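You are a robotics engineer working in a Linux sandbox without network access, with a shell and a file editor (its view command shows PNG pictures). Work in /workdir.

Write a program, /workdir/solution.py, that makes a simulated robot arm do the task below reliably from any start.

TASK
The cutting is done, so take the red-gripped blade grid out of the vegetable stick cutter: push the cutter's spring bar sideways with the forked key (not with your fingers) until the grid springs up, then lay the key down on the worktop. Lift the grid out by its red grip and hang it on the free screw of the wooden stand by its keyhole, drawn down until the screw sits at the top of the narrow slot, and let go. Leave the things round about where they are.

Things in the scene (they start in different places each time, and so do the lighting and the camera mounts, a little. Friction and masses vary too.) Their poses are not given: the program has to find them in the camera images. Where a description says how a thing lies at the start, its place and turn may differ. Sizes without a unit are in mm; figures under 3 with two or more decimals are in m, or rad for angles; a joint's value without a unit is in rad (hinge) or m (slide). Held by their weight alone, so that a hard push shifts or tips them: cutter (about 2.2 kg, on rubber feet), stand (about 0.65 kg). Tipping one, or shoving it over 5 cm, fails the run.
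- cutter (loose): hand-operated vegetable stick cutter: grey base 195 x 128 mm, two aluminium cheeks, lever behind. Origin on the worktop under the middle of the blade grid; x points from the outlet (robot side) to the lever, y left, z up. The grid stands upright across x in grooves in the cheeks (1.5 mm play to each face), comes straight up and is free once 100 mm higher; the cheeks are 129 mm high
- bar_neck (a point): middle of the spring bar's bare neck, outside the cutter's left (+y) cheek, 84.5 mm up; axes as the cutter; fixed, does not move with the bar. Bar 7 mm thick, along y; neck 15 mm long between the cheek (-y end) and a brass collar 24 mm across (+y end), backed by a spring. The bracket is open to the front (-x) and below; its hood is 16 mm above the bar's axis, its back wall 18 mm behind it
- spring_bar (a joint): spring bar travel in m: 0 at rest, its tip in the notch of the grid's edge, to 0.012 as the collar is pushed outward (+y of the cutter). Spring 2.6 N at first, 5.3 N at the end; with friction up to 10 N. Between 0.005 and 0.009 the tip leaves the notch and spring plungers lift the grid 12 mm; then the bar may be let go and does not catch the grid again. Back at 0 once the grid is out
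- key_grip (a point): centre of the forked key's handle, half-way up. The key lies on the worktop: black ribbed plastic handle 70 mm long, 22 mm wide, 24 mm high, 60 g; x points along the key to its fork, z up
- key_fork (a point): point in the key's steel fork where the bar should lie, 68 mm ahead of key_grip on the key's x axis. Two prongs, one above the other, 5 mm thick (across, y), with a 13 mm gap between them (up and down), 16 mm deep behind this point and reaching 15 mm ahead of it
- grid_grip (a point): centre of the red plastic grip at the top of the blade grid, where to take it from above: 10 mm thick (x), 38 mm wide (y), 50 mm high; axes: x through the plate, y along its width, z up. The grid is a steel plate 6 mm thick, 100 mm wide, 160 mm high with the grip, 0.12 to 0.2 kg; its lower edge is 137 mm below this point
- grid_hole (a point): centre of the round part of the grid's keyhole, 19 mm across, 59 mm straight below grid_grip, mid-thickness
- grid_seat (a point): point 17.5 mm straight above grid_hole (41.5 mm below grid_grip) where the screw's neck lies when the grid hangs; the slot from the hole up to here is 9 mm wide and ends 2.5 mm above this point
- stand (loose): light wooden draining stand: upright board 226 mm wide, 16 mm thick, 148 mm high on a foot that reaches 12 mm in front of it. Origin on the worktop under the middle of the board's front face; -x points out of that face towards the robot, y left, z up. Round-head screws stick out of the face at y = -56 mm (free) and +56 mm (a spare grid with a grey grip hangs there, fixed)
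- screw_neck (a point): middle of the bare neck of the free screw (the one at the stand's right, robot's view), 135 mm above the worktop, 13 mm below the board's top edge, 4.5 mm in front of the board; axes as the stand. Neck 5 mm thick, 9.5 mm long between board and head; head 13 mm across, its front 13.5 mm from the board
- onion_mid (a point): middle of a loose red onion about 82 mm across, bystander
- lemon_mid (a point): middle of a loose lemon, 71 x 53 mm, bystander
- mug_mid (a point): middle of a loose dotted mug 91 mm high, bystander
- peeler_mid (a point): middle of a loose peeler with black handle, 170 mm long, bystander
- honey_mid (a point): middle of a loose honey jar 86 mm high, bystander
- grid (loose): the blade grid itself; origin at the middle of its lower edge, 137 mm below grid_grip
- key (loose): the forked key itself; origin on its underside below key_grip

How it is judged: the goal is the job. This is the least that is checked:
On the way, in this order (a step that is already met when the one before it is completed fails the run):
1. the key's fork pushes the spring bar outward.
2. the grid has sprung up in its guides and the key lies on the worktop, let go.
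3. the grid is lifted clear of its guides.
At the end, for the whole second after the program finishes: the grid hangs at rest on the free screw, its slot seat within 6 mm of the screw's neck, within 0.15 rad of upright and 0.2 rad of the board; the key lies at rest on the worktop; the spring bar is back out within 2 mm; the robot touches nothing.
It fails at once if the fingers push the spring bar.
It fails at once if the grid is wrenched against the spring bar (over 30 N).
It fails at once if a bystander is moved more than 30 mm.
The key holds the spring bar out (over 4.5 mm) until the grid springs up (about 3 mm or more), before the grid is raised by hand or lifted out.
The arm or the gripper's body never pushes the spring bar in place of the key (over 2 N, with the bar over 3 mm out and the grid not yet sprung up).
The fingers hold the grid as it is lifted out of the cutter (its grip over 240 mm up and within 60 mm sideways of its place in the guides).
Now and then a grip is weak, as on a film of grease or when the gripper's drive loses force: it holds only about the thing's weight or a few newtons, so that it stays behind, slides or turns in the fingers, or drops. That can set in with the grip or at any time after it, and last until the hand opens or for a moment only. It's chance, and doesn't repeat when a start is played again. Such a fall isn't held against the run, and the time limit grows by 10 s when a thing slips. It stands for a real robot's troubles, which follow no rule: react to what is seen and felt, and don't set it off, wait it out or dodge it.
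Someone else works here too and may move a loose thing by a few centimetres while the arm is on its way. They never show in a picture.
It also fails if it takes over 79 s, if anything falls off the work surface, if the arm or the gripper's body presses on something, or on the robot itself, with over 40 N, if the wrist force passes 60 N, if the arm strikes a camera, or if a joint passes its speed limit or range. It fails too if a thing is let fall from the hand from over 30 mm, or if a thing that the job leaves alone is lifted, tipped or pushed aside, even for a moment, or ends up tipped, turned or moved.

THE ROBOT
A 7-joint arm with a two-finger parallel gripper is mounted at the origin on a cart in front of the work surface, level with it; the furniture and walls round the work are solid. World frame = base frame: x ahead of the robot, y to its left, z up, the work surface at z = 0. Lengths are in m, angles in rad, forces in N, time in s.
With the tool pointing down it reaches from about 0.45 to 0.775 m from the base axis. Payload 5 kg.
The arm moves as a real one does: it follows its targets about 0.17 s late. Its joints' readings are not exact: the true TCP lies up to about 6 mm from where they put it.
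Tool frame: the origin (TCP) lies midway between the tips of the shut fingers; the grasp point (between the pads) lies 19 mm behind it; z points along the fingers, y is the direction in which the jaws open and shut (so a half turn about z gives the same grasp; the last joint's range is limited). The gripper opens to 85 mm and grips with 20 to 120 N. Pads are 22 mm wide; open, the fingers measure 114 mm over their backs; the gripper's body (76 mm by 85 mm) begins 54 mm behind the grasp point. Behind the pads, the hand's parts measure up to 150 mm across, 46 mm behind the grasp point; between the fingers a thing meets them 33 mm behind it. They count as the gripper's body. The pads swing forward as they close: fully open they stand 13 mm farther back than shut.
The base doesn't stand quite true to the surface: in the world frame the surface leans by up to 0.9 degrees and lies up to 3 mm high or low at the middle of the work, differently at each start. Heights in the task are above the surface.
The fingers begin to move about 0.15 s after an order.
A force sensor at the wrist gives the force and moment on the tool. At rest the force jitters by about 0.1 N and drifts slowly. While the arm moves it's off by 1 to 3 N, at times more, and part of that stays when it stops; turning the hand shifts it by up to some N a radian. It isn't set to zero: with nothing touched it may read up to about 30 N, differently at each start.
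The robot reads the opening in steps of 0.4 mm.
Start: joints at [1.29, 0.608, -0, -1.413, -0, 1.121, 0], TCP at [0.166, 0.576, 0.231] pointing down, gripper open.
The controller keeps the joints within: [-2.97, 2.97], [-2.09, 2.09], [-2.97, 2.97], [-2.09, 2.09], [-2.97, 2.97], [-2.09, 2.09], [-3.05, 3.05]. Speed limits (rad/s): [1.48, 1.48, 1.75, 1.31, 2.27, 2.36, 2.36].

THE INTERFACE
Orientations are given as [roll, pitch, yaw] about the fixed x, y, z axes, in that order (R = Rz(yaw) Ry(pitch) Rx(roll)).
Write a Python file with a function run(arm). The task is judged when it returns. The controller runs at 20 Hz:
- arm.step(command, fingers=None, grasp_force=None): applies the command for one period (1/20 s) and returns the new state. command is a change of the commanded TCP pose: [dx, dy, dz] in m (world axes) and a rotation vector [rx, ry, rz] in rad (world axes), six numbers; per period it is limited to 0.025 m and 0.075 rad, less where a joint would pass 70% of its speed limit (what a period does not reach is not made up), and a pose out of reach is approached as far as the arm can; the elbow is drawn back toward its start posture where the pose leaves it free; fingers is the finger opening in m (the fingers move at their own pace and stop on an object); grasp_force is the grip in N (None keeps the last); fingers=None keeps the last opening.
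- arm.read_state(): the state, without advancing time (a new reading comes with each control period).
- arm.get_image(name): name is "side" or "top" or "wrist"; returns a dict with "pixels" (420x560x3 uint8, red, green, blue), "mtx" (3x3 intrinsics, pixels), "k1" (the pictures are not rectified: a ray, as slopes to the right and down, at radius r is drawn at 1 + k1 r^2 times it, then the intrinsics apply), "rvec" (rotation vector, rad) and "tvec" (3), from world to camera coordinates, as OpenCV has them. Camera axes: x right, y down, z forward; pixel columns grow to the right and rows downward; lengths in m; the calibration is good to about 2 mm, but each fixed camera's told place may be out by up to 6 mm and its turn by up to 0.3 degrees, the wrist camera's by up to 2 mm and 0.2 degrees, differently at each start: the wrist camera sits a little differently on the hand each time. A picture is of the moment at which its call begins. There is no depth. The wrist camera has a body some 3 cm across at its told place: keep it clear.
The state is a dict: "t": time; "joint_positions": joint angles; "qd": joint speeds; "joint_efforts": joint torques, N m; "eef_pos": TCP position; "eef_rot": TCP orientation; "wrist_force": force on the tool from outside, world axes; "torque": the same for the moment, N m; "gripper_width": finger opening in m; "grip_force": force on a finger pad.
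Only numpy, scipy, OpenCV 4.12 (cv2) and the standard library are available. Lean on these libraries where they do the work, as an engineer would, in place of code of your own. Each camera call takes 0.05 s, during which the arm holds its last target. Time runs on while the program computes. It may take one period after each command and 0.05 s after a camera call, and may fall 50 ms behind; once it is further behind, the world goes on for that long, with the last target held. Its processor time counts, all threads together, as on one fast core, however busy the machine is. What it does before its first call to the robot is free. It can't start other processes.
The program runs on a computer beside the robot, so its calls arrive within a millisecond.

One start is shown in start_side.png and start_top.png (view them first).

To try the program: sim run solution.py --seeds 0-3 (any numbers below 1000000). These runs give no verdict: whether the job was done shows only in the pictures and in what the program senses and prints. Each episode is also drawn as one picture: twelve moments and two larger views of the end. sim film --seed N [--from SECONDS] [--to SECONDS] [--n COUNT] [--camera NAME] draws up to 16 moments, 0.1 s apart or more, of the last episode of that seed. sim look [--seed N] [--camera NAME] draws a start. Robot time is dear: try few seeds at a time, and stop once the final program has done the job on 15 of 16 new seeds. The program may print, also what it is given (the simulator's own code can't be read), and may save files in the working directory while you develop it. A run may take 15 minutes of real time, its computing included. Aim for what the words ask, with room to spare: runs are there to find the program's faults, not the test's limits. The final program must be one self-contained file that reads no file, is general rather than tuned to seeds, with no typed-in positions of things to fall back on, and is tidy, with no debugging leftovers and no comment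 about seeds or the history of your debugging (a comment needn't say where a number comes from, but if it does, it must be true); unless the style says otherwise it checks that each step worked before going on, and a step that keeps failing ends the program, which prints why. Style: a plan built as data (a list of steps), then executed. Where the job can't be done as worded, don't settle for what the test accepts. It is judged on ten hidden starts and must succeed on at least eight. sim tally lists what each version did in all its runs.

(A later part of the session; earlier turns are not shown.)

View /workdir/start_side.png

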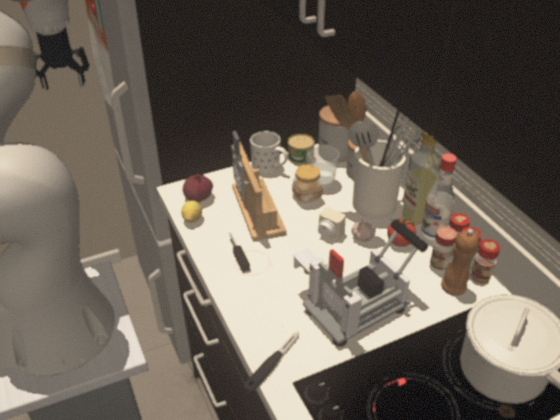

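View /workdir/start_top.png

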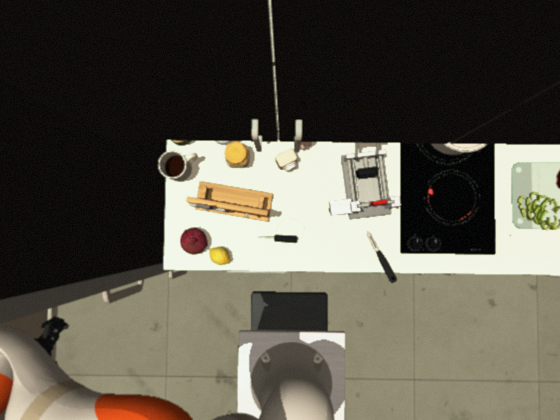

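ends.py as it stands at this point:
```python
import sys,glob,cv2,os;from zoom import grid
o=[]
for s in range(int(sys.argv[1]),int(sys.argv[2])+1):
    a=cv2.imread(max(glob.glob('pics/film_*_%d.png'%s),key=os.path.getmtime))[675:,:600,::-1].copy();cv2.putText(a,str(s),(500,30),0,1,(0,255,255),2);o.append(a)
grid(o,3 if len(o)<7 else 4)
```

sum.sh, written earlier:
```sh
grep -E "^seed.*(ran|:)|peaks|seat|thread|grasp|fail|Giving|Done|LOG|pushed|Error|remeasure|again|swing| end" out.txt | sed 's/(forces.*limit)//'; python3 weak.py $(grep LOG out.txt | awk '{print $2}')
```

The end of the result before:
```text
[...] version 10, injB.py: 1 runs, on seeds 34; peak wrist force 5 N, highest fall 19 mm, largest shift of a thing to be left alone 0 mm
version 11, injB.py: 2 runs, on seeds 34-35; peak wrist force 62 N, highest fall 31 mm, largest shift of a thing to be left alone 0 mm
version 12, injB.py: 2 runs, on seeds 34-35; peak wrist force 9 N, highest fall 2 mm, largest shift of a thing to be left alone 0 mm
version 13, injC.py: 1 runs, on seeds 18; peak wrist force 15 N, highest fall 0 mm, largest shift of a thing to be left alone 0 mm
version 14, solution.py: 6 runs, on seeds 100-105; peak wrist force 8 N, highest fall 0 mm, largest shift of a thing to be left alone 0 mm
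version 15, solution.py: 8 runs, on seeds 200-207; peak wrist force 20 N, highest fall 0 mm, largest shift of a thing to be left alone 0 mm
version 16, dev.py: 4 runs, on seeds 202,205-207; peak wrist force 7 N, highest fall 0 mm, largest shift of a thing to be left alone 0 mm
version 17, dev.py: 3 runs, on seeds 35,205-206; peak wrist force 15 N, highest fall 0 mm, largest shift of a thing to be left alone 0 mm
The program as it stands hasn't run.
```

```bash
cd /workdir && sim run solution.py --seeds 300-303 > out.txt; cat out.txt; python3 ends.py 300 303
```

```bash
cd /workdir && sed -n 320,600p solution.py
```

```bash
cd /workdir && sed -n 600,865p solution.py
```

```text
seed 300: ran (84.67 s, 5.22 s of it while the program computed)
  peaks (forces smoothed over 0.04 s; joint_speed as a share of its limit): {'wrist_N': 11.51, 'joint_speed': 0.58}; upsets: ['key was moved 15 mm at 4.0 s']
  printed:
    'push the spring bar with the key' failed, trying again: the grip on the key gave way
    'lift the grid out' failed, trying again: the grip on the grid gave way
    'lift the grid out' failed, trying again: the grip on the grid gave way
    Done: the grid hangs on the stand and the key lies on the worktop.
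seed 301: ran (48.52 s, 3.17 s of it while the program computed)
  peaks (forces smoothed over 0.04 s; joint_speed as a share of its limit): {'wrist_N': 7.41, 'joint_speed': 0.59}; upsets: ['key was moved 23 mm at 3.1 s']
  printed:
    Done: the grid hangs on the stand and the key lies on the worktop.
seed 302: ran (48.83 s, 2.77 s of it while the program computed)
  peaks (forces smoothed over 0.04 s; joint_speed as a share of its limit): {'wrist_N': 5.76, 'joint_speed': 0.58}; upsets: ['key was moved 35 mm at 3.0 s']
  printed:
    Done: the grid hangs on the stand and the key lies on the worktop.
seed 303: ran (48.69 s, 3.04 s of it while the program computed)
  peaks (forces smoothed over 0.04 s; joint_speed as a share of its limit): {'wrist_N': 8.0, 'joint_speed': 0.59}
  printed:
    Done: the grid hangs on the stand and the key lies on the worktop.
seed 300 drawn, picture: /workdir/pics/film_53_300.png
seed 301 drawn, picture: /workdir/pics/film_53_301.png
seed 302 drawn, picture: /workdir/pics/film_53_302.png
seed 303 drawn, picture: /workdir/pics/film_53_303.png
4 run
```

```text
            shade = tint(rgb[own], colour)
            usual = max(np.percentile(shade[:, :len(offsets) // 2].max(1), 70), 0.3)
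            edge[own] &= (shade[:, :-10] > 0.55 * usual) & (shade[:, :-10] - shade[:, 10:] > 0.25 * usual)
            usable[own] &= edge[own].any(1) | (shade.min(1) < 0.55 * usual)     # wood before wood shows no edge
        edge[own] &= here[own] > 0.5 * (here[own] * edge[own]).max(1, keepdims=True)
    where = offsets[5:-5] + 0.25 * (after - before) / np.maximum(2 * here - before - after, 1e-6)
    nearest = np.where(edge, np.sqrt(here) / (1 + (2 * where / reach) ** 2), 0).argmax(1)
    found = edge.any(1)
    edges = uv + where[np.arange(len(uv)), nearest][:, None] * normals
    return points[found], normals[found], edges[found], int(usable.sum())


def fit(parts, views, pose, spread, prior=None, reaches=(6, 4, 3, 2), learn=False):
    """Least-squares pose from the edges in all views, held to `prior` within `spread`.

    Over several views the lens error and the arm's small slack between views are solved for too;
    `learn` keeps what was found out about the lens. The pose is true to the last view.
    Returns the pose and, for each view, the share of the outline that lies on an edge.
    """
    lens, to_prior = views[0].lens, (prior or pose).inv()
    x = np.zeros(10 + 3 * len(views))           # pose change, lens change, shift of each view
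    free = 6 if len(views) == 1 else len(x) - 3

    def misses(x):
        trial = pose.nudged(x[:6])
        return [((view.project(trial(points) + shift, lens.error + x[6:10]) - edges) * normals).sum(1)
                for view, shift, (points, normals, edges, _) in zip(views, x[10:].reshape(-1, 3), matches)]

    def residuals(x):
        off, shifts = to_prior * pose.nudged(x[:6]), x[10:].reshape(-1, 3)
        return np.concatenate([np.r_[off.p, cv2.Rodrigues(off.R)[0].ravel()] / spread, x[6:10] / LENS_SPREAD,
                               (shifts - shifts.mean(0)).ravel() / ARM_SLACK, *misses(x)])

    for reach in reaches:
        trial = pose.nudged(x[:6])
        matches = [match_edges(parts, Pose(trial.p + shift, trial.R), view, reach, lens.error + x[6:10])
                   for view, shift in zip(views, x[10:].reshape(-1, 3))]
        start = residuals(x)
        jacobian = np.array([residuals(x + d) - start for d in 1e-5 * np.eye(len(x))[:free]]).T / 1e-5
        change = np.zeros(free)
        for scale in np.geomspace(reach, 0.7, 12):      # reweighting that rejects outliers ever more firmly
            weight = 0.4 / (1 + ((start + jacobian @ change) / scale) ** 2)
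            weight[:len(x)] = 1
            information = (jacobian.T * weight) @ jacobian
            change = np.linalg.solve(information, -(jacobian.T * weight) @ start)
        x[:free] += change
    shares = [(np.abs(miss) < 1.2).sum() / max(match[3], 20) for miss, match in zip(misses(x), matches)]
    if learn:
        lens.error = lens.error + x[6:10]
    return pose.nudged(x[:6]), shares


def best_fit(parts, view, starts, spread, **options):
    """The best single-view fit from several starts: the pose and the share of the outline seen."""
    pose, (share,) = max((fit(parts, [view], start, spread, **options) for start in starts), key=lambda f: f[1])
    return pose, share


def ends_seen(parts, pose, view):
    """How many outline points lie on edges at the ends of a held thing: only these tell a slip."""
    points, normals, edges, _ = match_edges(parts, pose, view, 2)
    miss = np.linalg.norm(view.project(pose(points)) - edges, axis=1)
    return int(((miss < 1.3) & (np.abs(normals[:, 1]) > 0.4)).sum())


def locate(parts, view, guess):
    """A thing on the worktop that is at the guess or has been moved a few centimetres from it."""
    return best_fit(parts, view, [guess, search_near(parts, view, guess, 0.055, 0.3)], ON_WORKTOP)


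def which_way_key(view, handle):
    """The key, given its handle: the fork may be at either end."""
    return best_fit(KEY, view, [handle, handle * at(yaw=np.pi)], ON_WORKTOP)


def find_on_worktop(parts, view, yaws, others=()):
    """Searches the free worktop, wherever the top of the thing's first part would show its colour."""
    step = 5 * MM
    places = np.array([(x, y, 0) for x in np.arange(*WORKTOP_X, step) for y in np.arange(*WORKTOP_Y, step)])
    if parts[0].colour == "black":
        shade = view.rgb[..., 0]
        width = int(0.05 / view.pixel_size(places.mean(0)))
        coloured = shade < 0.65 * cv2.morphologyEx(shade, cv2.MORPH_CLOSE, np.ones((width, width)))
    else:
        coloured = has_colour(view.rgb, parts[0].colour)
    coloured = cv2.dilate(coloured * view.usable, np.ones((3, 3)))
    tops = places + [0, 0, parts[0].hi[2] - 4 * MM]
    places = places[sample(coloured, view.project(tops)[:, None])[:, 0] > 0.5]
    for other_parts, other_pose in others:
        places = places[distance(other_parts, other_pose, places + [0, 0, 0.01]) > 0.01]
    if len(places) == 0:
        return None
    return search_near(parts, view, search(parts, view, places, yaws, step), 10 * MM, 0.1)


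def rows_risen(before, after, most=15):
    """By how many rows the pattern in a patch has shifted."""
    likeness = cv2.matchTemplate(after, before[most:-most, 3:-3], cv2.TM_CCOEFF_NORMED)
    return cv2.minMaxLoc(likeness)[3][1] - most


def distance(parts, pose, points):
    """Distance of each point from the nearest of the parts' bounding boxes."""
    local = pose.inv()(points)
    return np.min([np.linalg.norm(local - np.clip(local, p.lo, p.hi), axis=-1) for p in parts], axis=0)


# ---------------------------------------------------------------- the arm

class Trouble(Exception):
    """A step did not work; `resume` names the step to go back to, if not the same one."""

    def __init__(self, reason, resume=None):
        super().__init__(reason)
        self.resume = resume


class Hopeless(Trouble):
    """Trouble that another try cannot mend."""


RATE = 20
LIGHT_GRIP, FIRM_GRIP = 20, 100
SHOULDER, UPPER_ARM, FOREARM, WRIST_TO_TCP = 0.36, 0.42, 0.40, 0.2994
JOINT_SPEEDS = 0.6 * np.array([1.48, 1.48, 1.31, 2.36, 2.36])       # joints 1, 2, 4, 6, 7
NEAREST_WRIST = 0.419           # from the shoulder, with the elbow just short of its stop
WRIST_X_BY_CABINET = 0.555      # farther ahead, a raised wrist comes near the wall cabinet
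WRIST_X_IN_TRANSIT = 0.47
TOOL_TO_HAND = np.diag([1.0, -1.0, -1.0])


def wrist_from_shoulder(hand_pose):
    return hand_pose([0, 0, WRIST_TO_TCP]) - [0, 0, SHOULDER]


def in_reach(pose):
    """The hand pose, moved outward if it is too near the base."""
    wrist = wrist_from_shoulder(pose)
    radius = np.hypot(*wrist[:2])
    lack = np.sqrt(max(NEAREST_WRIST ** 2 - wrist[2] ** 2, 0)) - radius
    return Pose(pose.p + max(lack, 0) / radius * wrist * [1, 1, 0], pose.R)


def rough_joints(path):
    """Joint angles along a path with the elbow straight up: good enough to pace a move."""
    radius, height = np.hypot(path[:, 0], path[:, 1]), path[:, 2] + WRIST_TO_TCP - SHOULDER
    elbow = np.arccos(np.clip((radius ** 2 + height ** 2 - UPPER_ARM ** 2 - FOREARM ** 2)
                              / (2 * UPPER_ARM * FOREARM), -1, 1))
    shoulder = np.arctan2(radius, height) - np.arctan2(FOREARM * np.sin(elbow), UPPER_ARM + FOREARM * np.cos(elbow))
    base = np.arctan2(path[:, 1], path[:, 0])
    return np.c_[base, shoulder, elbow, shoulder + elbow, base - path[:, 5]]


class Hand:
    """Moves the hand. Its frame: origin at the TCP, z up the tool, x towards the wrist camera."""

    def __init__(self, arm):
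        self.arm, self.state = arm, arm.read_state()
        self.target = self.pose
        self.least_grip = None      # while gripping: the pad force below which the grip counts as weak
        self.weakened = False       # the pad force has been below that during this grip
        self.lens = Lens()
        self.mount = self.pose.inv() * View(arm.get_image("wrist")).camera

    @property
    def eye(self):
        """The wrist camera in the hand's frame, as well as it is known by now."""
        return self.mount.nudged(np.r_[0, 0, 0, self.lens.error[:3]])

    @property
    def pose(self):
        return Pose(self.state["eef_pos"], Rotation.from_euler("xyz", self.state["eef_rot"]).as_matrix() @ TOOL_TO_HAND)

    @property
    def force(self):
        return np.array(self.state["wrist_force"])

    @property
    def opening(self):
        return self.state["gripper_width"]

    def step(self, target, **fingers):
        turn = Rotation.from_matrix(target.R @ self.target.R.T).as_rotvec()
        self.state = self.arm.step(np.r_[target.p - self.target.p, turn], **fingers)
        self.target = target
        self.weakened |= self.least_grip is not None and self.state["grip_force"] < self.least_grip

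    def wait(self, seconds):
        """Holds still; returns the mean force meanwhile."""
        forces = []
        for _ in range(round(seconds * RATE)):
            self.step(self.target)
            forces.append(self.force)
        return np.mean(forces, axis=0)

    def settle(self):
        self.wait(0.15)
        for _ in range(RATE):
            before = self.pose
            self.step(self.target)
            if gap(before, self.pose) < 0.1 * MM:
                break

    def order_fingers(self, opening, force=None):
        if opening > 0:
            self.least_grip, self.weakened = None, False
        self.step(self.target, fingers=opening, grasp_force=force)

    def fingers(self, opening, force=None):
        """Orders an opening and waits until the fingers have stopped."""
        self.order_fingers(opening, force)
        self.wait(0.2)
        for _ in range(15):
            before = self.opening
            self.wait(0.15)
            if abs(self.opening - before) < 0.5 * MM:
                break

    def grip(self, force):
        self.fingers(0, force)
        self.least_grip = 0.5 * force

    def path(self, goals, speed, ramp):
        """One target per period on a smooth curve through the goals."""
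        knots = np.array([np.r_[g.p, Rotation.from_matrix(g.R).as_euler("xyz")] for g in (self.target, *goals)])
        legs = np.linalg.norm(np.diff(knots, axis=0) * [1, 1, 1, 0.2, 0.2, 0.2], axis=1) + 1e-6
        curve = PchipInterpolator(np.r_[0, np.cumsum(legs)], knots)(np.linspace(0, legs.sum(), 100))
        change = np.abs(np.diff(curve, axis=0))
        needs = np.c_[np.abs(np.diff(rough_joints(curve), axis=0)) / JOINT_SPEEDS,
                      np.linalg.norm(change[:, :3], axis=1) / speed, change[:, 3:] / [0.4, 0.4, 1.35]]
        clock = np.r_[0, np.cumsum(needs.max(1) + 1e-9)]
        times = np.linspace(0, clock[-1], int(np.ceil(clock[-1] * RATE)) + 1)
        width = round(ramp * RATE)          # a running mean eases the start, the corners and the stop
        rows = np.array([np.convolve(np.pad(np.interp(times, clock, column), width - 1, "edge"),
                                     np.ones(width) / width, "valid")[1:] for column in curve.T]).T
        return [in_reach(Pose(p, R)) for p, R in zip(rows[:, :3], Rotation.from_euler("xyz", rows[:, 3:]).as_matrix())]

    def feel(self, *goals, speed, limit, along=None, zero=None, ramp=0.15, mind_grip=False):
        """Moves until the force (its part `along` a direction, if given) has changed by `limit`.

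        With `mind_grip` it also stops when the grip weakens. Returns True if it stopped early.
        """
        zero = self.force if zero is None else zero
        targets = self.path(goals, speed, ramp)
        for target in targets + [targets[-1]] * 3:
            self.step(target)
            push = self.force - zero
            if (np.linalg.norm(push) if along is None else push @ along) > limit or (mind_grip and self.weakened):
                self.stop()
                return True
        return False

    def stop(self):
        """Takes the target, which runs ahead of the arm, back to where the arm is."""
        here, ahead = self.pose, self.target
        count = int(gap(here, ahead, lever=0.3) / 0.02) + 1
        turn = Rotation.from_matrix(ahead.R.T @ here.R).as_rotvec()
        for i in range(1, count + 1):
            self.step(ahead.nudged(np.r_[ahead.inv()(here.p), turn] * i / count))
        self.settle()

    def retreat(self, goal, speed=0.04):
        """A short move out of a contact, whose force may change on the way."""
        self.feel(goal, speed=speed, limit=35)

    def move(self, *goals, speed=0.35, ramp=0.3, mind_grip=False):
        """A move through free space."""
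        for _ in range(3):
            if self.feel(*goals, speed=speed, limit=14, ramp=ramp, mind_grip=mind_grip):
                self.target = self.pose
                if mind_grip and self.weakened:
                    return
                raise Trouble("the hand met something on its way")
            self.settle()
            if gap(self.pose, self.target) < 0.6 * MM:
                return
            self.target, goals = self.pose, goals[-1:]      # the controller cut some periods short
        raise Trouble("the arm cannot reach its goal")

    def hop(self, goal, near_enough=0.6 * MM, **pace):
        """A move that does its sideways part at the higher of its two heights."""
```

```text
        """A move that does its sideways part at the higher of its two heights."""
        if gap(self.pose, in_reach(goal)) < near_enough:
            return
        rise = goal.p[2] - self.target.p[2]
        self.move(above(self.target, 0.9 * rise) if rise > 0 else above(goal, -0.9 * rise), goal, **pace)

    def picture(self):
        return View(self.arm.get_image("wrist"), self.lens)

    def look(self):
        """A wrist picture with the gripper masked out."""
        view = self.picture()
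        half = self.opening / 2 / MM
        tip = 13 * (half / 42.5) ** 2
        blocks = [((-24, 24), (-44, 44), (89, 110))]
        for s in (-1, 1):
            blocks += [((-12, 12), (s * (half + 0.5), s * (half + 18)), (tip, 50)),
                       ((-17, 17), (s * (half + 2), s * (half + 45)), (tip + 44, 100))]
        for block in blocks:
            view.hide(self.pose(np.array(list(itertools.product(*block))) * MM))
        return view


# ---------------------------------------------------------------- the job

# Fork and keyhole are where touch finds them against the fitted outlines, under 1 mm from their drawn places.
FORK = at(68, 0, 11.2)              # in the key's frame
BAR_NECK = at(0, 75, 84.5)          # in the cutter's frame
BEFORE_BAR = BAR_NECK * at(-39)
HOLE = at(0, -0.6, 78.7)            # in the grid's frame
GRID_GRASP = at(0, 0, 118, yaw=-np.pi / 2)
SCREW_NECK = at(-4.5, -56, 135)     # in the stand's frame
SLOT = 17.5                         # mm from the hole up to the seat
OBSTACLES = [("cutter", SPRUNG_CUTTER), ("stand", STAND), ("lemon", LEMON_BULK)]      # what may be near the key

# Ways to take the key, plainest first: oddness, mm along the handle, pitch, mm to the side, roll.
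KEY_GRASPS = sorted(
    (0.2 * abs(ahead - 8) + 50 * abs(pitch) + (0.4 + 0.03 * abs(ahead)) * abs(aside) + 80 * abs(roll),
     ahead, pitch, side * aside, -side * roll)
    for ahead in (-10, 0, 8, 16) for pitch in steps(0.21, 0.07) for side in (-1, 1)
    for aside, roll in [(0, 0), (7, 0), (13, 0), (13, 0.08), (13, 0.16)] if aside or side > 0)
HANDLE_YAWS = 1 + steps(np.pi / 2, 0.13)    # half a turn: the handle looks the same from both ends
UP = np.array([0.0, 0.0, 1.0])
OPEN = 0.058
# The gripper, open that far, as balls in the hand's frame: x, y, z, radius.
GRIPPER_BALLS = MM * np.array([(0, 0, 125, 42), (0, 0, 160, 42)] + [
    (sx * x, sy * y, z, 8) for sx in (-1, 1) for sy in (-1, 1)
    for x, y, z in [(5, 36, 14), (10, 54, 52), (10, 58, 77), (10, 62, 102)]])


class Job:
    """The steps of the job and what they know: where the things are and what the hand holds."""

    def __init__(self, arm):
        self.arm, self.hand = arm, Hand(arm)
        self.where = {}             # poses of the things on the worktop, by name
        self.held = None            # parts of the thing in the hand
        self.held_from_eye = None   # its pose; kept in the camera's frame, so the camera's errors cancel
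        self.jaws_from_eye = None   # a point midway between the pads, likewise
        self.key_place = None       # hand pose at which the key was picked up
        self.stand_pushed = 0.0     # by missed tries at the screw, in all
        self.grid_slid = False      # it may then stand higher in its guides, and askew

    # ------------------------------------------------------------ seeing

    @property
    def in_hand(self):
        return self.hand.eye * self.held_from_eye

    def note_held(self, parts, pose):
        self.held, self.held_from_eye = parts, (self.hand.pose * self.hand.eye).inv() * pose

    def bring(self, point, goal):
        """The hand pose that brings a frame of the held thing to the goal."""
        return goal * (self.in_hand * point).inv()

    def offset(self, point, goal):
        """Where a frame of the held thing is now, in the goal's axes."""
        return (goal.inv() * self.hand.pose * self.in_hand * point).p

    def look(self):
        view = self.hand.look()
        for piece in self.held or ():
            view.hide((self.hand.pose * self.in_hand)(piece.cloud))
        return view

    def worktop_only(self, view):
        """Masks out the obstacles, which may hide a key that lies near them."""
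        for name, parts in OBSTACLES:
            for piece in parts:
                view.hide(self.where[name](piece.cloud))
        return view

    def survey(self, name, parts, stations, **pace):
        """Measures a thing from several stations, starting over if it is moved meanwhile.

        A station is a function from the thing's pose to a hand pose; the hand stays at the last.
        """
        views = []
        for _ in range(3):
            for station in stations:
                pose = self.where[name]
                self.hand.hop(station(pose), 0.6 * MM if station is stations[-1] else 15 * MM, **pace)
                self.check_grip()
                view = self.worktop_only(self.look()) if parts is KEY else self.look()
                seen, share = locate(parts, view, pose)
                if share < WELL_SEEN:
                    if not views:
                        raise Trouble(f"the {name} is not to be seen where it was")
                    views = []
                    break
                if np.linalg.norm((seen.p - pose.p)[:2]) + 0.1 * abs(wrap(seen.yaw - pose.yaw)) > 8 * MM:
                    views = []
                views.append(view)
                if len(views) > 1:
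                    prior = Pose.upright(seen.p * [1, 1, 0], seen.yaw)
                    seen, _ = fit(parts, views, seen, ON_WORKTOP, prior, learn=True)
                self.where[name] = seen
            if len(views) >= len(stations):
                return
        raise Trouble(f"the pictures of the {name} do not agree")

    def refresh(self, name, parts, view):
        """Takes note if a picture shows that a thing has been moved."""
        if match_edges(parts, self.where[name], view, 2)[3] > 80:
            seen, share = locate(parts, view, self.where[name])
            if share > 0.6:
                self.where[name] = seen

    def check_grip(self):
        if self.held is KEY and (self.hand.weakened or self.hand.opening < 0.012):
            raise Trouble("the grip on the key gave way", resume="pick up the key")
        if self.held is GRID and self.hand.opening < 0.004:
            raise Hopeless("the grid slipped out of the fingers, and a fallen grid cannot be taken by its grip")

    def slip(self):
        """How far the held thing has moved in the fingers; infinite if it is not recognised there."""
        view, expected = self.hand.picture(), self.hand.pose * self.in_hand
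        if self.held is KEY and expected.p[2] < 0.03:
            self.worktop_only(view)
        spread = KEY_SLIDING if self.held is KEY else GRID_SLIDING
        pose, (share,) = fit(self.held, [view], expected, spread)
        if share < 0.7 * WELL_SEEN:             # the pads hide part of the outline
            return np.inf
        if ends_seen(self.held, expected, view) > max(0.7 * ends_seen(self.held, pose, view), 4):
            return 0.0
        corners = np.vstack([(p.lo, p.hi) for p in self.held])
        moved = np.linalg.norm(pose(corners) - expected(corners), axis=1).max()
        return moved if ends_seen(self.held, pose, view) > 4 else np.inf

    def slipped(self):
        """A small shift is believed only if the grip was also felt to weaken."""
        return self.slip() > (1 * MM if self.hand.weakened else 7 * MM)

    def find_things(self):
        view = View(self.arm.get_image("top"))
        found = []
        for name, parts, yaws in [("cutter", LOCKED_CUTTER, steps(0.6, 0.06)), ("stand", STAND, steps(0.6, 0.06)),
                                  ("lemon", LEMON, steps(np.pi / 2, 0.3)), ("key", KEY[:1], HANDLE_YAWS)]:
            self.where[name] = find_on_worktop(parts, view, yaws, found)
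            if self.where[name] is None:
                raise Trouble(f"no {name} in the top picture")
            found.append((parts, self.where[name]))

    def swing_in(self):
        """From the start posture round the corner of the fridge."""
        self.hand.order_fingers(OPEN)
        self.hand.move(at(120, 420, 300, 1.4), at(220, 260, 330, 1.3), at(400, 80, 290, 1.2),
                       self.over_key(self.where["key"]), speed=0.45)

    # ------------------------------------------------------------ the key

    def clearance(self, hand_pose):
        """Room between the gripper or its camera and the obstacles, on the way down to a pose."""
        balls = np.vstack([GRIPPER_BALLS, np.r_[self.hand.mount.p, 0.022]])
        centres = hand_pose(balls[:, :3]) + np.arange(0, 0.1, 0.02)[:, None, None] * UP
        return min((distance(parts, self.where[name], centres) - balls[:, 3]).min()
                   for name, parts in OBSTACLES)

    def key_grasp(self, key):
        """The plainest grasp of the handle that leaves room and reaches both key and bar.

        Returns the hand's pose and the key's once gripped: where it is cramped, the hand keeps
        to one side and the closing jaws draw the key over.
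        """
        best_cost, best = np.inf, None
        for oddness, ahead, pitch, aside, roll in KEY_GRASPS:
            if oddness >= best_cost:
                break
            gripped = key * at(0, aside, 11 * abs(roll), roll=roll)
            grasp = at(ahead, 0, 5 + 11 * abs(pitch), pitch=pitch)
            here, there = gripped * grasp, self.where["cutter"] * BEFORE_BAR * FORK.inv() * grasp
            too_near = sum(max(NEAREST_WRIST + 0.003 - np.linalg.norm(wrist_from_shoulder(p)), 0)
                           for p in (here, there))
            cost = oddness + (6 * too_near + 3 * max(0.012 - self.clearance(here), 0)) / MM
            if cost < best_cost:
                best_cost, best = cost, (here, gripped)
        return best

    def over_key(self, key):
        return level(key) * at(-15, 50, 215)

    def find_key_again(self):
        """Looks over the worktop from above for a key that has fallen or been moved far."""
        hand = self.hand
        for y in (self.where["key"].p[1], self.where["cutter"].p[1] + 0.05):
            hand.hop(Pose.upright([np.mean(WORKTOP_X) - 0.02, y, 0.25]))
            view = self.worktop_only(hand.look())
            handle = find_on_worktop(KEY[:1], view, HANDLE_YAWS)
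            if handle is not None:
                key, share = which_way_key(view, handle)
                if share > 0.6:
                    self.where["key"] = key
                    return
        raise Trouble("the key is not to be seen on the worktop")

    def pick_key(self):
        hand = self.hand
        if self.held:
            self.put_key_down()
        hand.order_fingers(OPEN)
        hand.hop(self.over_key(self.where["key"]))
        view = hand.look()
        self.refresh("stand", STAND, view)
        self.worktop_only(view)
        key, share = which_way_key(view, search_near(KEY[:1], view, self.where["key"], 0.06, 0.6))
        if share > 0.6:
            self.where["key"] = key
        else:
            self.find_key_again()
        self.survey("key", KEY, [self.over_key, lambda k: above(self.key_grasp(k)[0], 0.04)])
        self.key_place, gripped = self.key_grasp(self.where["key"])
        if hand.feel(above(self.key_place, 0.03), self.key_place, speed=0.07, limit=8, ramp=0.3):
            hand.retreat(above(hand.pose, 0.04))
            raise Trouble("the fingers met something beside the key")
        hand.grip(LIGHT_GRIP)      # a firm grip would press the key into the worktop
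        view = self.worktop_only(hand.picture())
        starts = [gripped * at(y=y, yaw=turn) for y in steps(3, 1.5) for turn in steps(0.1, 0.025)]
        pose, share = best_fit(KEY, view, starts, KEY_GRIPPED, reaches=(3, 2))
        self.note_held(KEY, pose)
        if hand.weakened or share < WELL_SEEN or not 0.017 < hand.opening < 0.027:
            raise Trouble("the fingers have no sound grip on the key's handle")
        self.jaws_from_eye = self.held_from_eye([0, 0, 0.02])
        hand.retreat(above(hand.target, 0.005))
        hand.grip(FIRM_GRIP)
        if hand.weakened or self.slipped():
            raise Trouble("the key did not come up with the hand")

    def side_patch(self):
        """Redness in the side picture round the red grip, resampled to one row per mm of height."""
        view = View(self.arm.get_image("side"))
        grip, right = self.where["cutter"](LOCKED_CUTTER[0].cloud.mean(0)), view.camera.R[:, 0]
        points = grip + steps(0.07, MM)[:, None, None] * UP + steps(0.026, MM)[:, None] * right
        return sample(np.clip(tint(view.rgb, "red"), 0.15, 0.7), view.project(points))

    def push_bar(self):
        hand = self.hand
        self.survey("cutter", LOCKED_CUTTER, [lambda c: self.bring(FORK, level(c) * at(-25, 20, 225)),
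                                              lambda c: self.bring(FORK, level(c) * at(-22, 100, 155)),
                                              lambda c: self.bring(FORK, c * BEFORE_BAR)], mind_grip=True)
        if self.slipped():
            raise Trouble("the key has moved in the fingers", resume="pick up the key")
        neck = self.where["cutter"] * BAR_NECK

        def fork_at(x, y=0.0):
            return self.bring(FORK, neck * at(x, y))
```

View /workdir/pics/film_53_300.png

```bash
cd /workdir && sim film --seed 300 --from 46 --to 70 --n 16 --camera side
```

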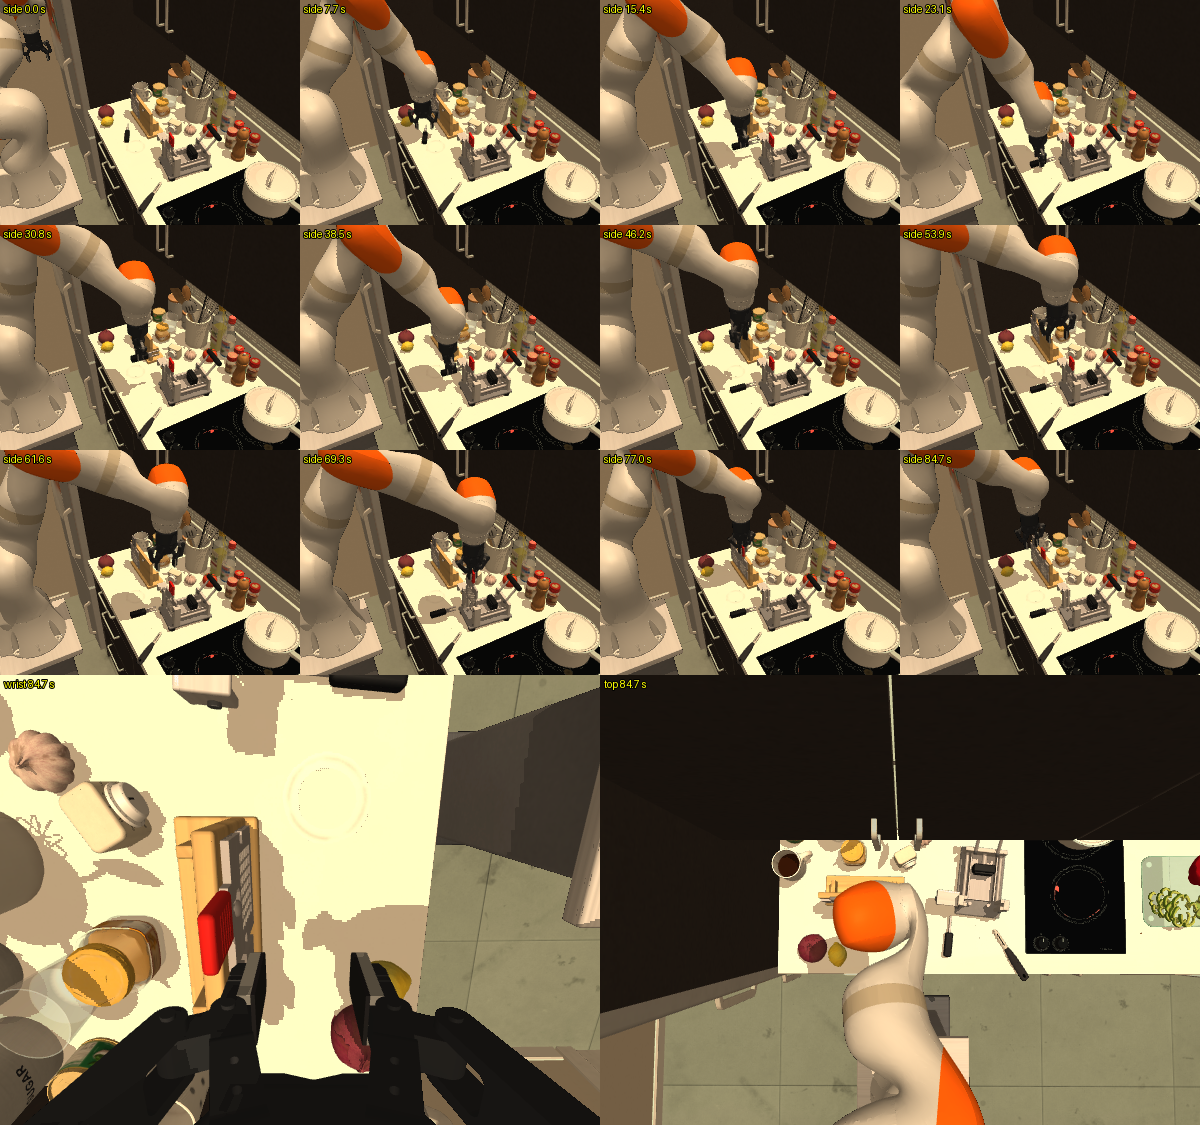

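```text
picture: /workdir/pics/part_1_300.png
```

View /workdir/pics/part_1_300.png

```bash
cd /workdir && cat out.txt | head -8; sim tally | tail -3; sim film --seed 300 --from 13 --to 31 --n 16 --camera wrist
```

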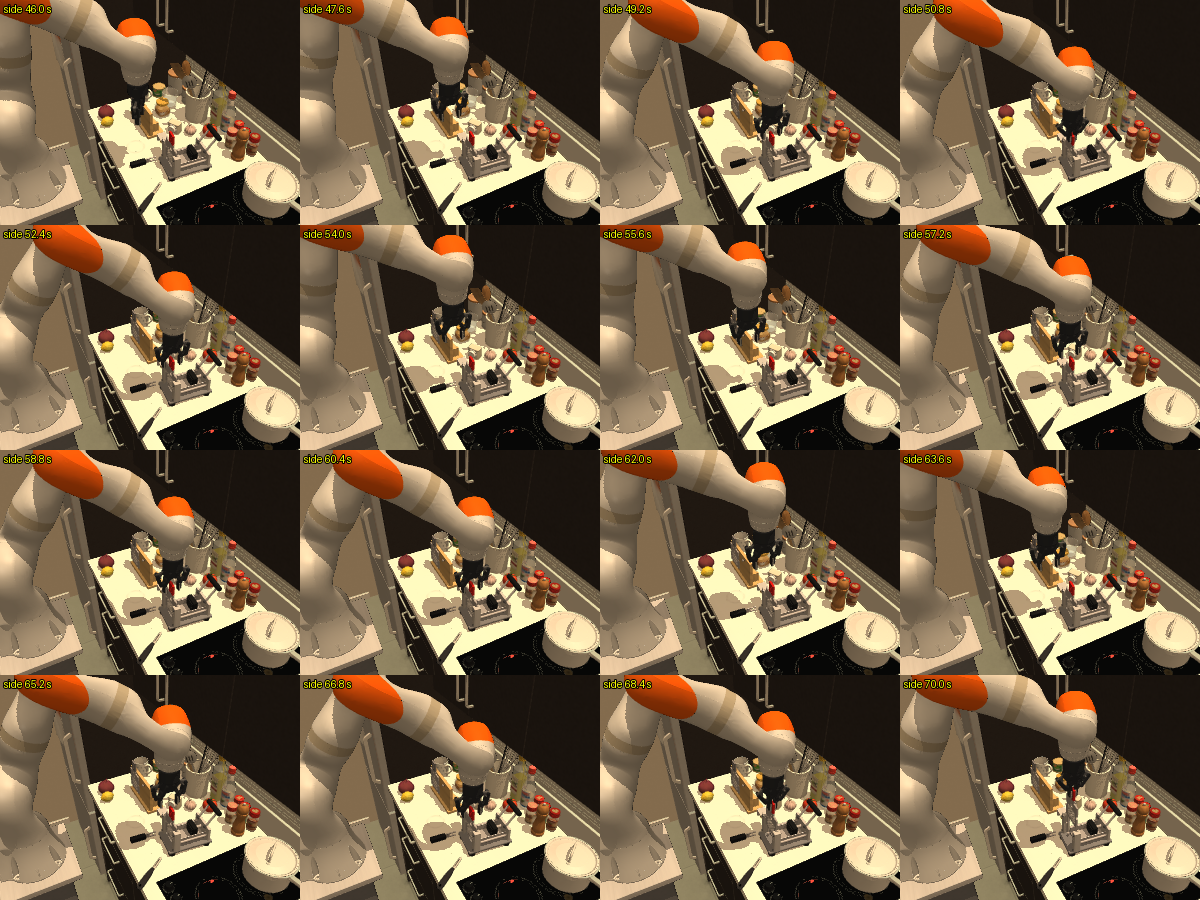

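```text
seed 300: ran (84.67 s, 5.22 s of it while the program computed)
  peaks (forces smoothed over 0.04 s; joint_speed as a share of its limit): {'wrist_N': 11.51, 'joint_speed': 0.58}; upsets: ['key was moved 15 mm at 4.0 s']
  printed:
    'push the spring bar with the key' failed, trying again: the grip on the key gave way
    'lift the grid out' failed, trying again: the grip on the grid gave way
    'lift the grid out' failed, trying again: the grip on the grid gave way
    Done: the grid hangs on the stand and the key lies on the worktop.
seed 301: ran (48.52 s, 3.17 s of it while the program computed)
version 16, dev.py: 4 runs, on seeds 202,205-207; peak wrist force 7 N, highest fall 0 mm, largest shift of a thing to be left alone 0 mm
version 17, dev.py: 3 runs, on seeds 35,205-206; peak wrist force 15 N, highest fall 0 mm, largest shift of a thing to be left alone 0 mm
version 18, solution.py as it stands: 4 runs, on seeds 300-303; peak wrist force 12 N, highest fall 0 mm, largest shift of a thing to be left alone 0 mm
picture: /workdir/pics/part_2_300.png
```

```bash
cd /workdir && cp out.txt out_300.txt; sim run dev.py --seeds 300 > out.txt; sh sum.sh
```

View /workdir/pics/part_2_300.png

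```text
seed 300: ran (60.87 s, 3.67 s of it while the program computed)
  peaks : {'wrist_N': 8.66, 'joint_speed': 0.58}; upsets: ['key was moved 15 mm at 4.0 s']
    8.3 grasp <[ 8. -0.  5.] [0. 0. 0.]> 0.02832
    'push the spring bar with the key' failed, trying again: the grip on the key gave way
    17.3 grasp <[8. 0. 5.] [0. 0. 0.]> 0.02673
    28.9 pushed 15.5 9 [-0.7  -4.64 -0.41]
    42.7 sprung? 0.8522 0.7532
    53.2 thread False -4.188
    53.4 gaveway <[534.  135.8  -2. ] [ -1.   0. -22.]> 0.8974 0.3807
    54.0 thread False -0.1581
    54.2 gaveway <[534.2 135.8  -2.7] [ -2.   0. -22.]> 0.9559 0.559
    56.8 seat True 17.77 [-1.38 -0.35  6.56]
    57.0 gaveway <[534.1 135.8  -2.6] [ -2.   0. -22.]> 0.9706 0.511
    59.5 end <[527.8  80.7  37.5] [ -1.  -1. -19.]> 0.9231 <[-0.8  0.2  0.5] [-1. -4.  2.]> <[ 0.1 -0.1 -0.1] [2. 3. 2.]>
    Done: the grid hangs on the stand and the key lies on the worktop.
    LOG r_22140738
seed 300 drawn, picture: /workdir/pics/film_54_300.png
```

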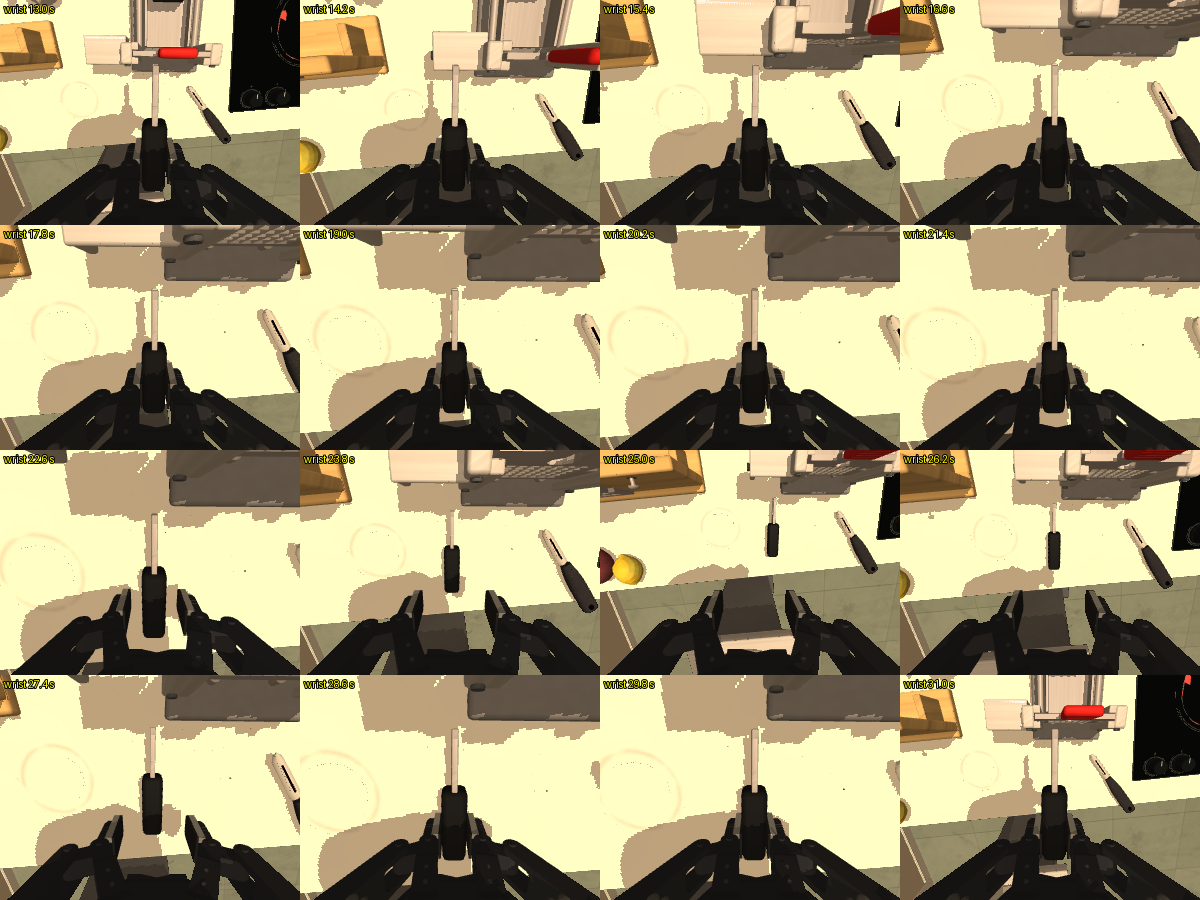

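```bash
cd /workdir && cat weak.py tr.py harness.txt; python3 tr.py r_22140738 9.5 14.5 1
```

```text
import sys,pickle
for n in sys.argv[1:]:
    S=pickle.load(open('d/%s.pkl'%n,'rb'))['st'];w=[s for s in S if 0.2<s['grip_force']<14 and .003<s['gripper_width']]
    if len(w)>3:print(n,len(w),[(round(s['t'],1),round(s['grip_force'],1)) for s in w[::max(1,len(w)//10)]])
import sys;from u import *
np.set_printoptions(precision=1)
L=pickle.load(open('d/%s.pkl'%sys.argv[1],'rb'));S=[s for s in L['st'] if float(sys.argv[2])<=s['t']<=float(sys.argv[3])]
for s in S[::int(sys.argv[4]) if len(sys.argv)>4 else 1]:print('%.2f'%s['t'],s['eef_pos']*1000,s['wrist_force']-S[0]['wrist_force'],'%.1f %.0f'%(s['gripper_width']*1000,s['grip_force']))

# ---- development harness
import pickle,time,os,traceback
np.set_printoptions(precision=2,suppress=True,linewidth=170)
_L={'dbg':[],'st':[]};_A=[None]
def _f(x):
    if isinstance(x,Pose): return '<%s %s>'%((x.p*1000).round(1),(Rotation.from_matrix(x.R).as_euler('xyz')*1000).round())
    if isinstance(x,(list,tuple)): return str(np.array(x))
    return '%.4g'%x if isinstance(x,float) else str(x)
def DBG(tag,view=None,parts=None,pose=None,*a):
    st=_A[0].read_state()
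    print('%.1f'%st['t'],tag,*[_f(x) for x in (pose,)+a if x is not None])
    _L['dbg'].append(dict(lens=view and view.lens.error.copy(),tag=tag,st=st,im=view and view._im,usable=view and view.usable>0,parts=parts and [tuple(p) for p in parts],pose=pose and (pose.p,pose.R)))
_vi=View.__init__
def _vi2(s,im,*a): s._im=im;_vi(s,im,*a)
View.__init__=_vi2
class _W:
    def __init__(s,a): s.a=a;s.read_state=a.read_state;s.get_image=a.get_image
    def step(s,*a,**k):
        r=s.a.step(*a,**k);_L['st'].append(r);return r
_run=run
def run(arm):
    _A[0]=arm
    try: _run(_W(arm))
    except Exception: print(traceback.format_exc()[-600:])
    finally:
        n='r_%d'%(time.time()*100%1e8);print('LOG',n);pickle.dump(_L,open('/workdir/d/%s.pkl'%n,'wb'))
9.54 [427.7  79.3   5.3] [0. 0. 0.] 44.6 0
9.59 [427.7  79.3   5.3] [-0.1  0.  -0. ] 37.1 0
9.64 [427.7  79.3   5.3] [0.  0.1 0. ] 29.6 0
9.69 [427.7  79.3   5.3] [-0.5  0.5  0.4] 22.1 0
9.74 [427.7  79.3   5.3] [-0.7 -0.1  4.5] 21.4 24
9.79 [427.7  79.3   5.3] [-0.6 -0.   4.2] 21.4 24
9.84 [427.7  79.3   5.3] [-0.7  0.   4.3] 21.4 24
9.89 [427.7  79.3   5.3] [-0.5 -0.2  2.3] 21.4 24
9.94 [427.7  79.3   5.3] [-0.4 -0.7  2.4] 21.4 24
9.99 [427.7  79.3   5.3] [-0.3 -0.8  2.5] 21.4 24
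10.25 [427.7  79.3   5.3] [-0.2 -0.7  2.1] 21.4 24
10.30 [427.7  79.3   5.4] [ 0.1  0.  -0.5] 21.4 23
10.35 [427.7  79.3   5.7] [-0.3 -0.1 -1. ] 21.4 23
10.40 [427.6  79.3   6.4] [-0.4 -0.3 -0.9] 21.4 23
10.45 [427.7  79.3   7.4] [ 0.1  0.  -0.9] 21.4 23
10.50 [427.7  79.3   8.3] [-0.4  0.2 -0.7] 21.4 23
10.55 [427.7  79.3   9.1] [-0.3  0.1 -0.8] 21.4 23
10.60 [427.7  79.3   9.5] [-0.3  0.1 -0.7] 21.4 23
10.65 [427.7  79.3   9.9] [-0.2  0.3 -1. ] 21.4 31
10.70 [427.7  79.3  10. ] [-0.2  0.3 -0.7] 21.4 31
10.75 [427.7  79.3  10.1] [-0.2  0.3 -0.9] 21.4 31
10.80 [427.7  79.3  10.2] [-0.2  0.3 -0.9] 21.4 31
10.85 [427.7  79.3  10.2] [-0.2  0.1 -1. ] 21.4 31
10.90 [427.7  79.3  10.2] [-0.3  0.2 -1. ] 21.4 31
10.95 [427.7  79.3  10.3] [-0.2  0.2 -0.9] 21.4 31
11.00 [427.7  79.3  10.3] [-0.3  0.2 -1. ] 21.4 31
11.10 [427.7  79.3  10.3] [-0.3  0.2 -1.4] 21.4 31
11.15 [427.6  79.4  10.7] [-0.3  0.3 -1. ] 21.4 31
11.20 [427.7  79.3  11. ] [-0.1  0.  -0.6] 21.4 31
11.25 [427.7  79.4  10.9] [-0.1  0.1 -1.1] 21.4 31
11.30 [427.7  79.3  10.7] [-0.2  0.1 -1.1] 21.4 31
11.35 [427.7  79.3  10.5] [-0.1  0.  -0.9] 21.4 30
11.40 [427.7  79.3  10.4] [-0.   0.  -0.9] 21.4 29
11.45 [427.7  79.3  10.3] [-0.1  0.1 -1. ] 21.4 29
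11.50 [427.7  79.3  10.3] [-0.   0.2 -1.1] 21.4 29
11.55 [427.7  79.3  10.3] [ 0.1  0.2 -0.9] 21.4 29
11.60 [427.6  79.4  10.2] [-0.1  0.2 -0.9] 21.4 29
11.65 [427.7  79.3  10.1] [ 0.1  0.1 -0.9] 21.4 29
11.70 [427.6  79.3   9.9] [-0.  0. -1.] 21.4 29
11.75 [427.7  79.3   9.6] [-0.   0.2 -0.7] 21.4 29
11.80 [427.7  79.3   9.4] [-0.4  0.3 -0.7] 21.4 29
11.85 [427.7  79.3   9.1] [-0.2  0.  -0.9] 21.4 29
11.90 [427.7  79.3   8.8] [-0.   0.1 -0.8] 21.4 29
11.95 [427.7  79.3   8.5] [-0.2  0.1 -0.4] 21.4 29
12.00 [427.7  79.3   8.2] [ 0.   0.3 -0.4] 21.4 29
12.05 [427.7  79.3   7.9] [-0.1  0.1 -0.6] 21.4 29
12.10 [427.7  79.3   7.6] [-0.1 -0.2 -0.9] 21.4 29
12.15 [427.7  79.3   7.3] [-0.4 -0.1 -0.7] 21.4 29
12.20 [427.7  79.3   7. ] [-0.3 -0.  -0.6] 21.4 29
12.25 [427.7  79.3   6.7] [-0.4 -0.1 -0.5] 21.4 29
12.30 [427.7  79.3   6.4] [-0.5 -0.  -0.7] 21.4 29
12.35 [427.7  79.3   6.1] [-0.3 -0.1 -0.8] 21.4 29
12.40 [427.7  79.3   5.9] [-0.4 -0.2 -0.7] 21.4 29
12.45 [427.7  79.3   5.6] [-0.4  0.1 -0.8] 21.4 29
12.50 [427.7  79.3   5.5] [-0.2 -0.1 -0.6] 21.4 29
12.55 [427.7  79.3   5.4] [-0.3 -0.  -0.7] 21.4 29
12.60 [427.7  79.3   5.3] [-0.6 -0.1  0.3] 21.4 29
12.65 [427.7  79.3   5.3] [-0.7 -0.6  1.6] 21.4 29
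12.70 [427.7  79.3   5.3] [-0.7 -0.8  2.4] 21.4 29
12.75 [427.7  79.3   5.2] [-0.5 -0.   0. ] 27.4 0
12.80 [427.7  79.3   5.2] [-0.4  0.1 -0. ] 34.5 0
12.85 [427.7  79.3   5.2] [-0.4  0.  -0.1] 42.0 0
12.90 [427.7  79.3   5.2] [-0.4  0.  -0.1] 49.5 0
12.95 [427.7  79.4   5.2] [-0.5  0.  -0. ] 56.6 0
13.00 [427.7  79.3   5.2] [-0.4  0.1 -0.1] 58.1 0
13.05 [427.7  79.3   5.2] [-0.3 -0.  -0.2] 58.1 0
13.10 [427.7  79.3   5.2] [-0.3  0.1 -0.1] 58.1 0
13.15 [427.7  79.4   5.2] [-0.3  0.1 -0.2] 58.1 0
13.20 [427.7  79.4   5.2] [-0.3  0.1 -0.2] 58.1 0
13.25 [427.7  79.3   5.2] [-0.3  0.1 -0.1] 58.1 0
13.30 [427.7  79.4   5.2] [-0.4  0.  -0.5] 58.1 0
13.35 [427.6  79.4   5.7] [-0.4  0.1 -1. ] 58.1 0
13.40 [427.6  79.3   7.4] [-0.7  0.2 -1.5] 58.1 0
13.45 [427.6  79.3  10.7] [ 0.3  0.3 -1.8] 58.1 0
13.50 [427.6  79.3  16.2] [-1.1  0.1 -3. ] 58.1 0
13.55 [427.6  79.3  24. ] [-1.3  0.7 -2.4] 58.1 0
13.60 [427.8  79.4  34.2] [-0.5  0.8 -2.3] 58.1 0
13.65 [428.1  79.5  46.1] [-0.1 -0.1  0.1] 58.1 0
13.70 [428.3  79.5  58.2] [-0.8  0.8  0.4] 58.1 0
13.75 [428.4  79.5  69.4] [0.4 0.7 1. ] 58.1 0
13.80 [428.4  79.5  79. ] [ 0.3 -0.   1.1] 58.1 0
13.85 [428.3  79.5  86.6] [-1.1  0.3  2.9] 58.1 0
13.90 [428.2  79.5  91.9] [-1.1  0.3  1.6] 58.1 0
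13.95 [428.1  79.5  95.3] [-0.5  0.2  1.2] 58.1 0
14.00 [428.   79.4  97.3] [ 0.3 -0.1 -0.1] 58.1 0
14.05 [427.9  79.4  98.4] [0.3 0.5 0.3] 58.1 0
14.10 [427.8  79.4  99.1] [-0.2  0.4 -0.2] 58.1 0
14.15 [427.8  79.4  99.4] [-0.1  0.4 -0.1] 58.1 0
14.20 [427.8  79.3  99.7] [-0.1  0.3 -0.3] 58.1 0
14.25 [427.8  79.4  99.8] [-0.2  0.2 -0.2] 58.1 0
14.30 [427.7  79.3  99.9] [-0.1  0.3 -0.3] 58.1 0
14.35 [427.7  79.3  99.9] [-0.   0.3 -0.3] 58.1 0
14.40 [427.7  79.4  99.9] [ 0.1  0.4 -0.8] 58.1 0
14.45 [427.7  79.3 100.4] [-0.1  0.4 -1.5] 58.1 0
14.50 [427.6  79.3 102.1] [ 0.1  0.3 -2. ] 58.1 0
```

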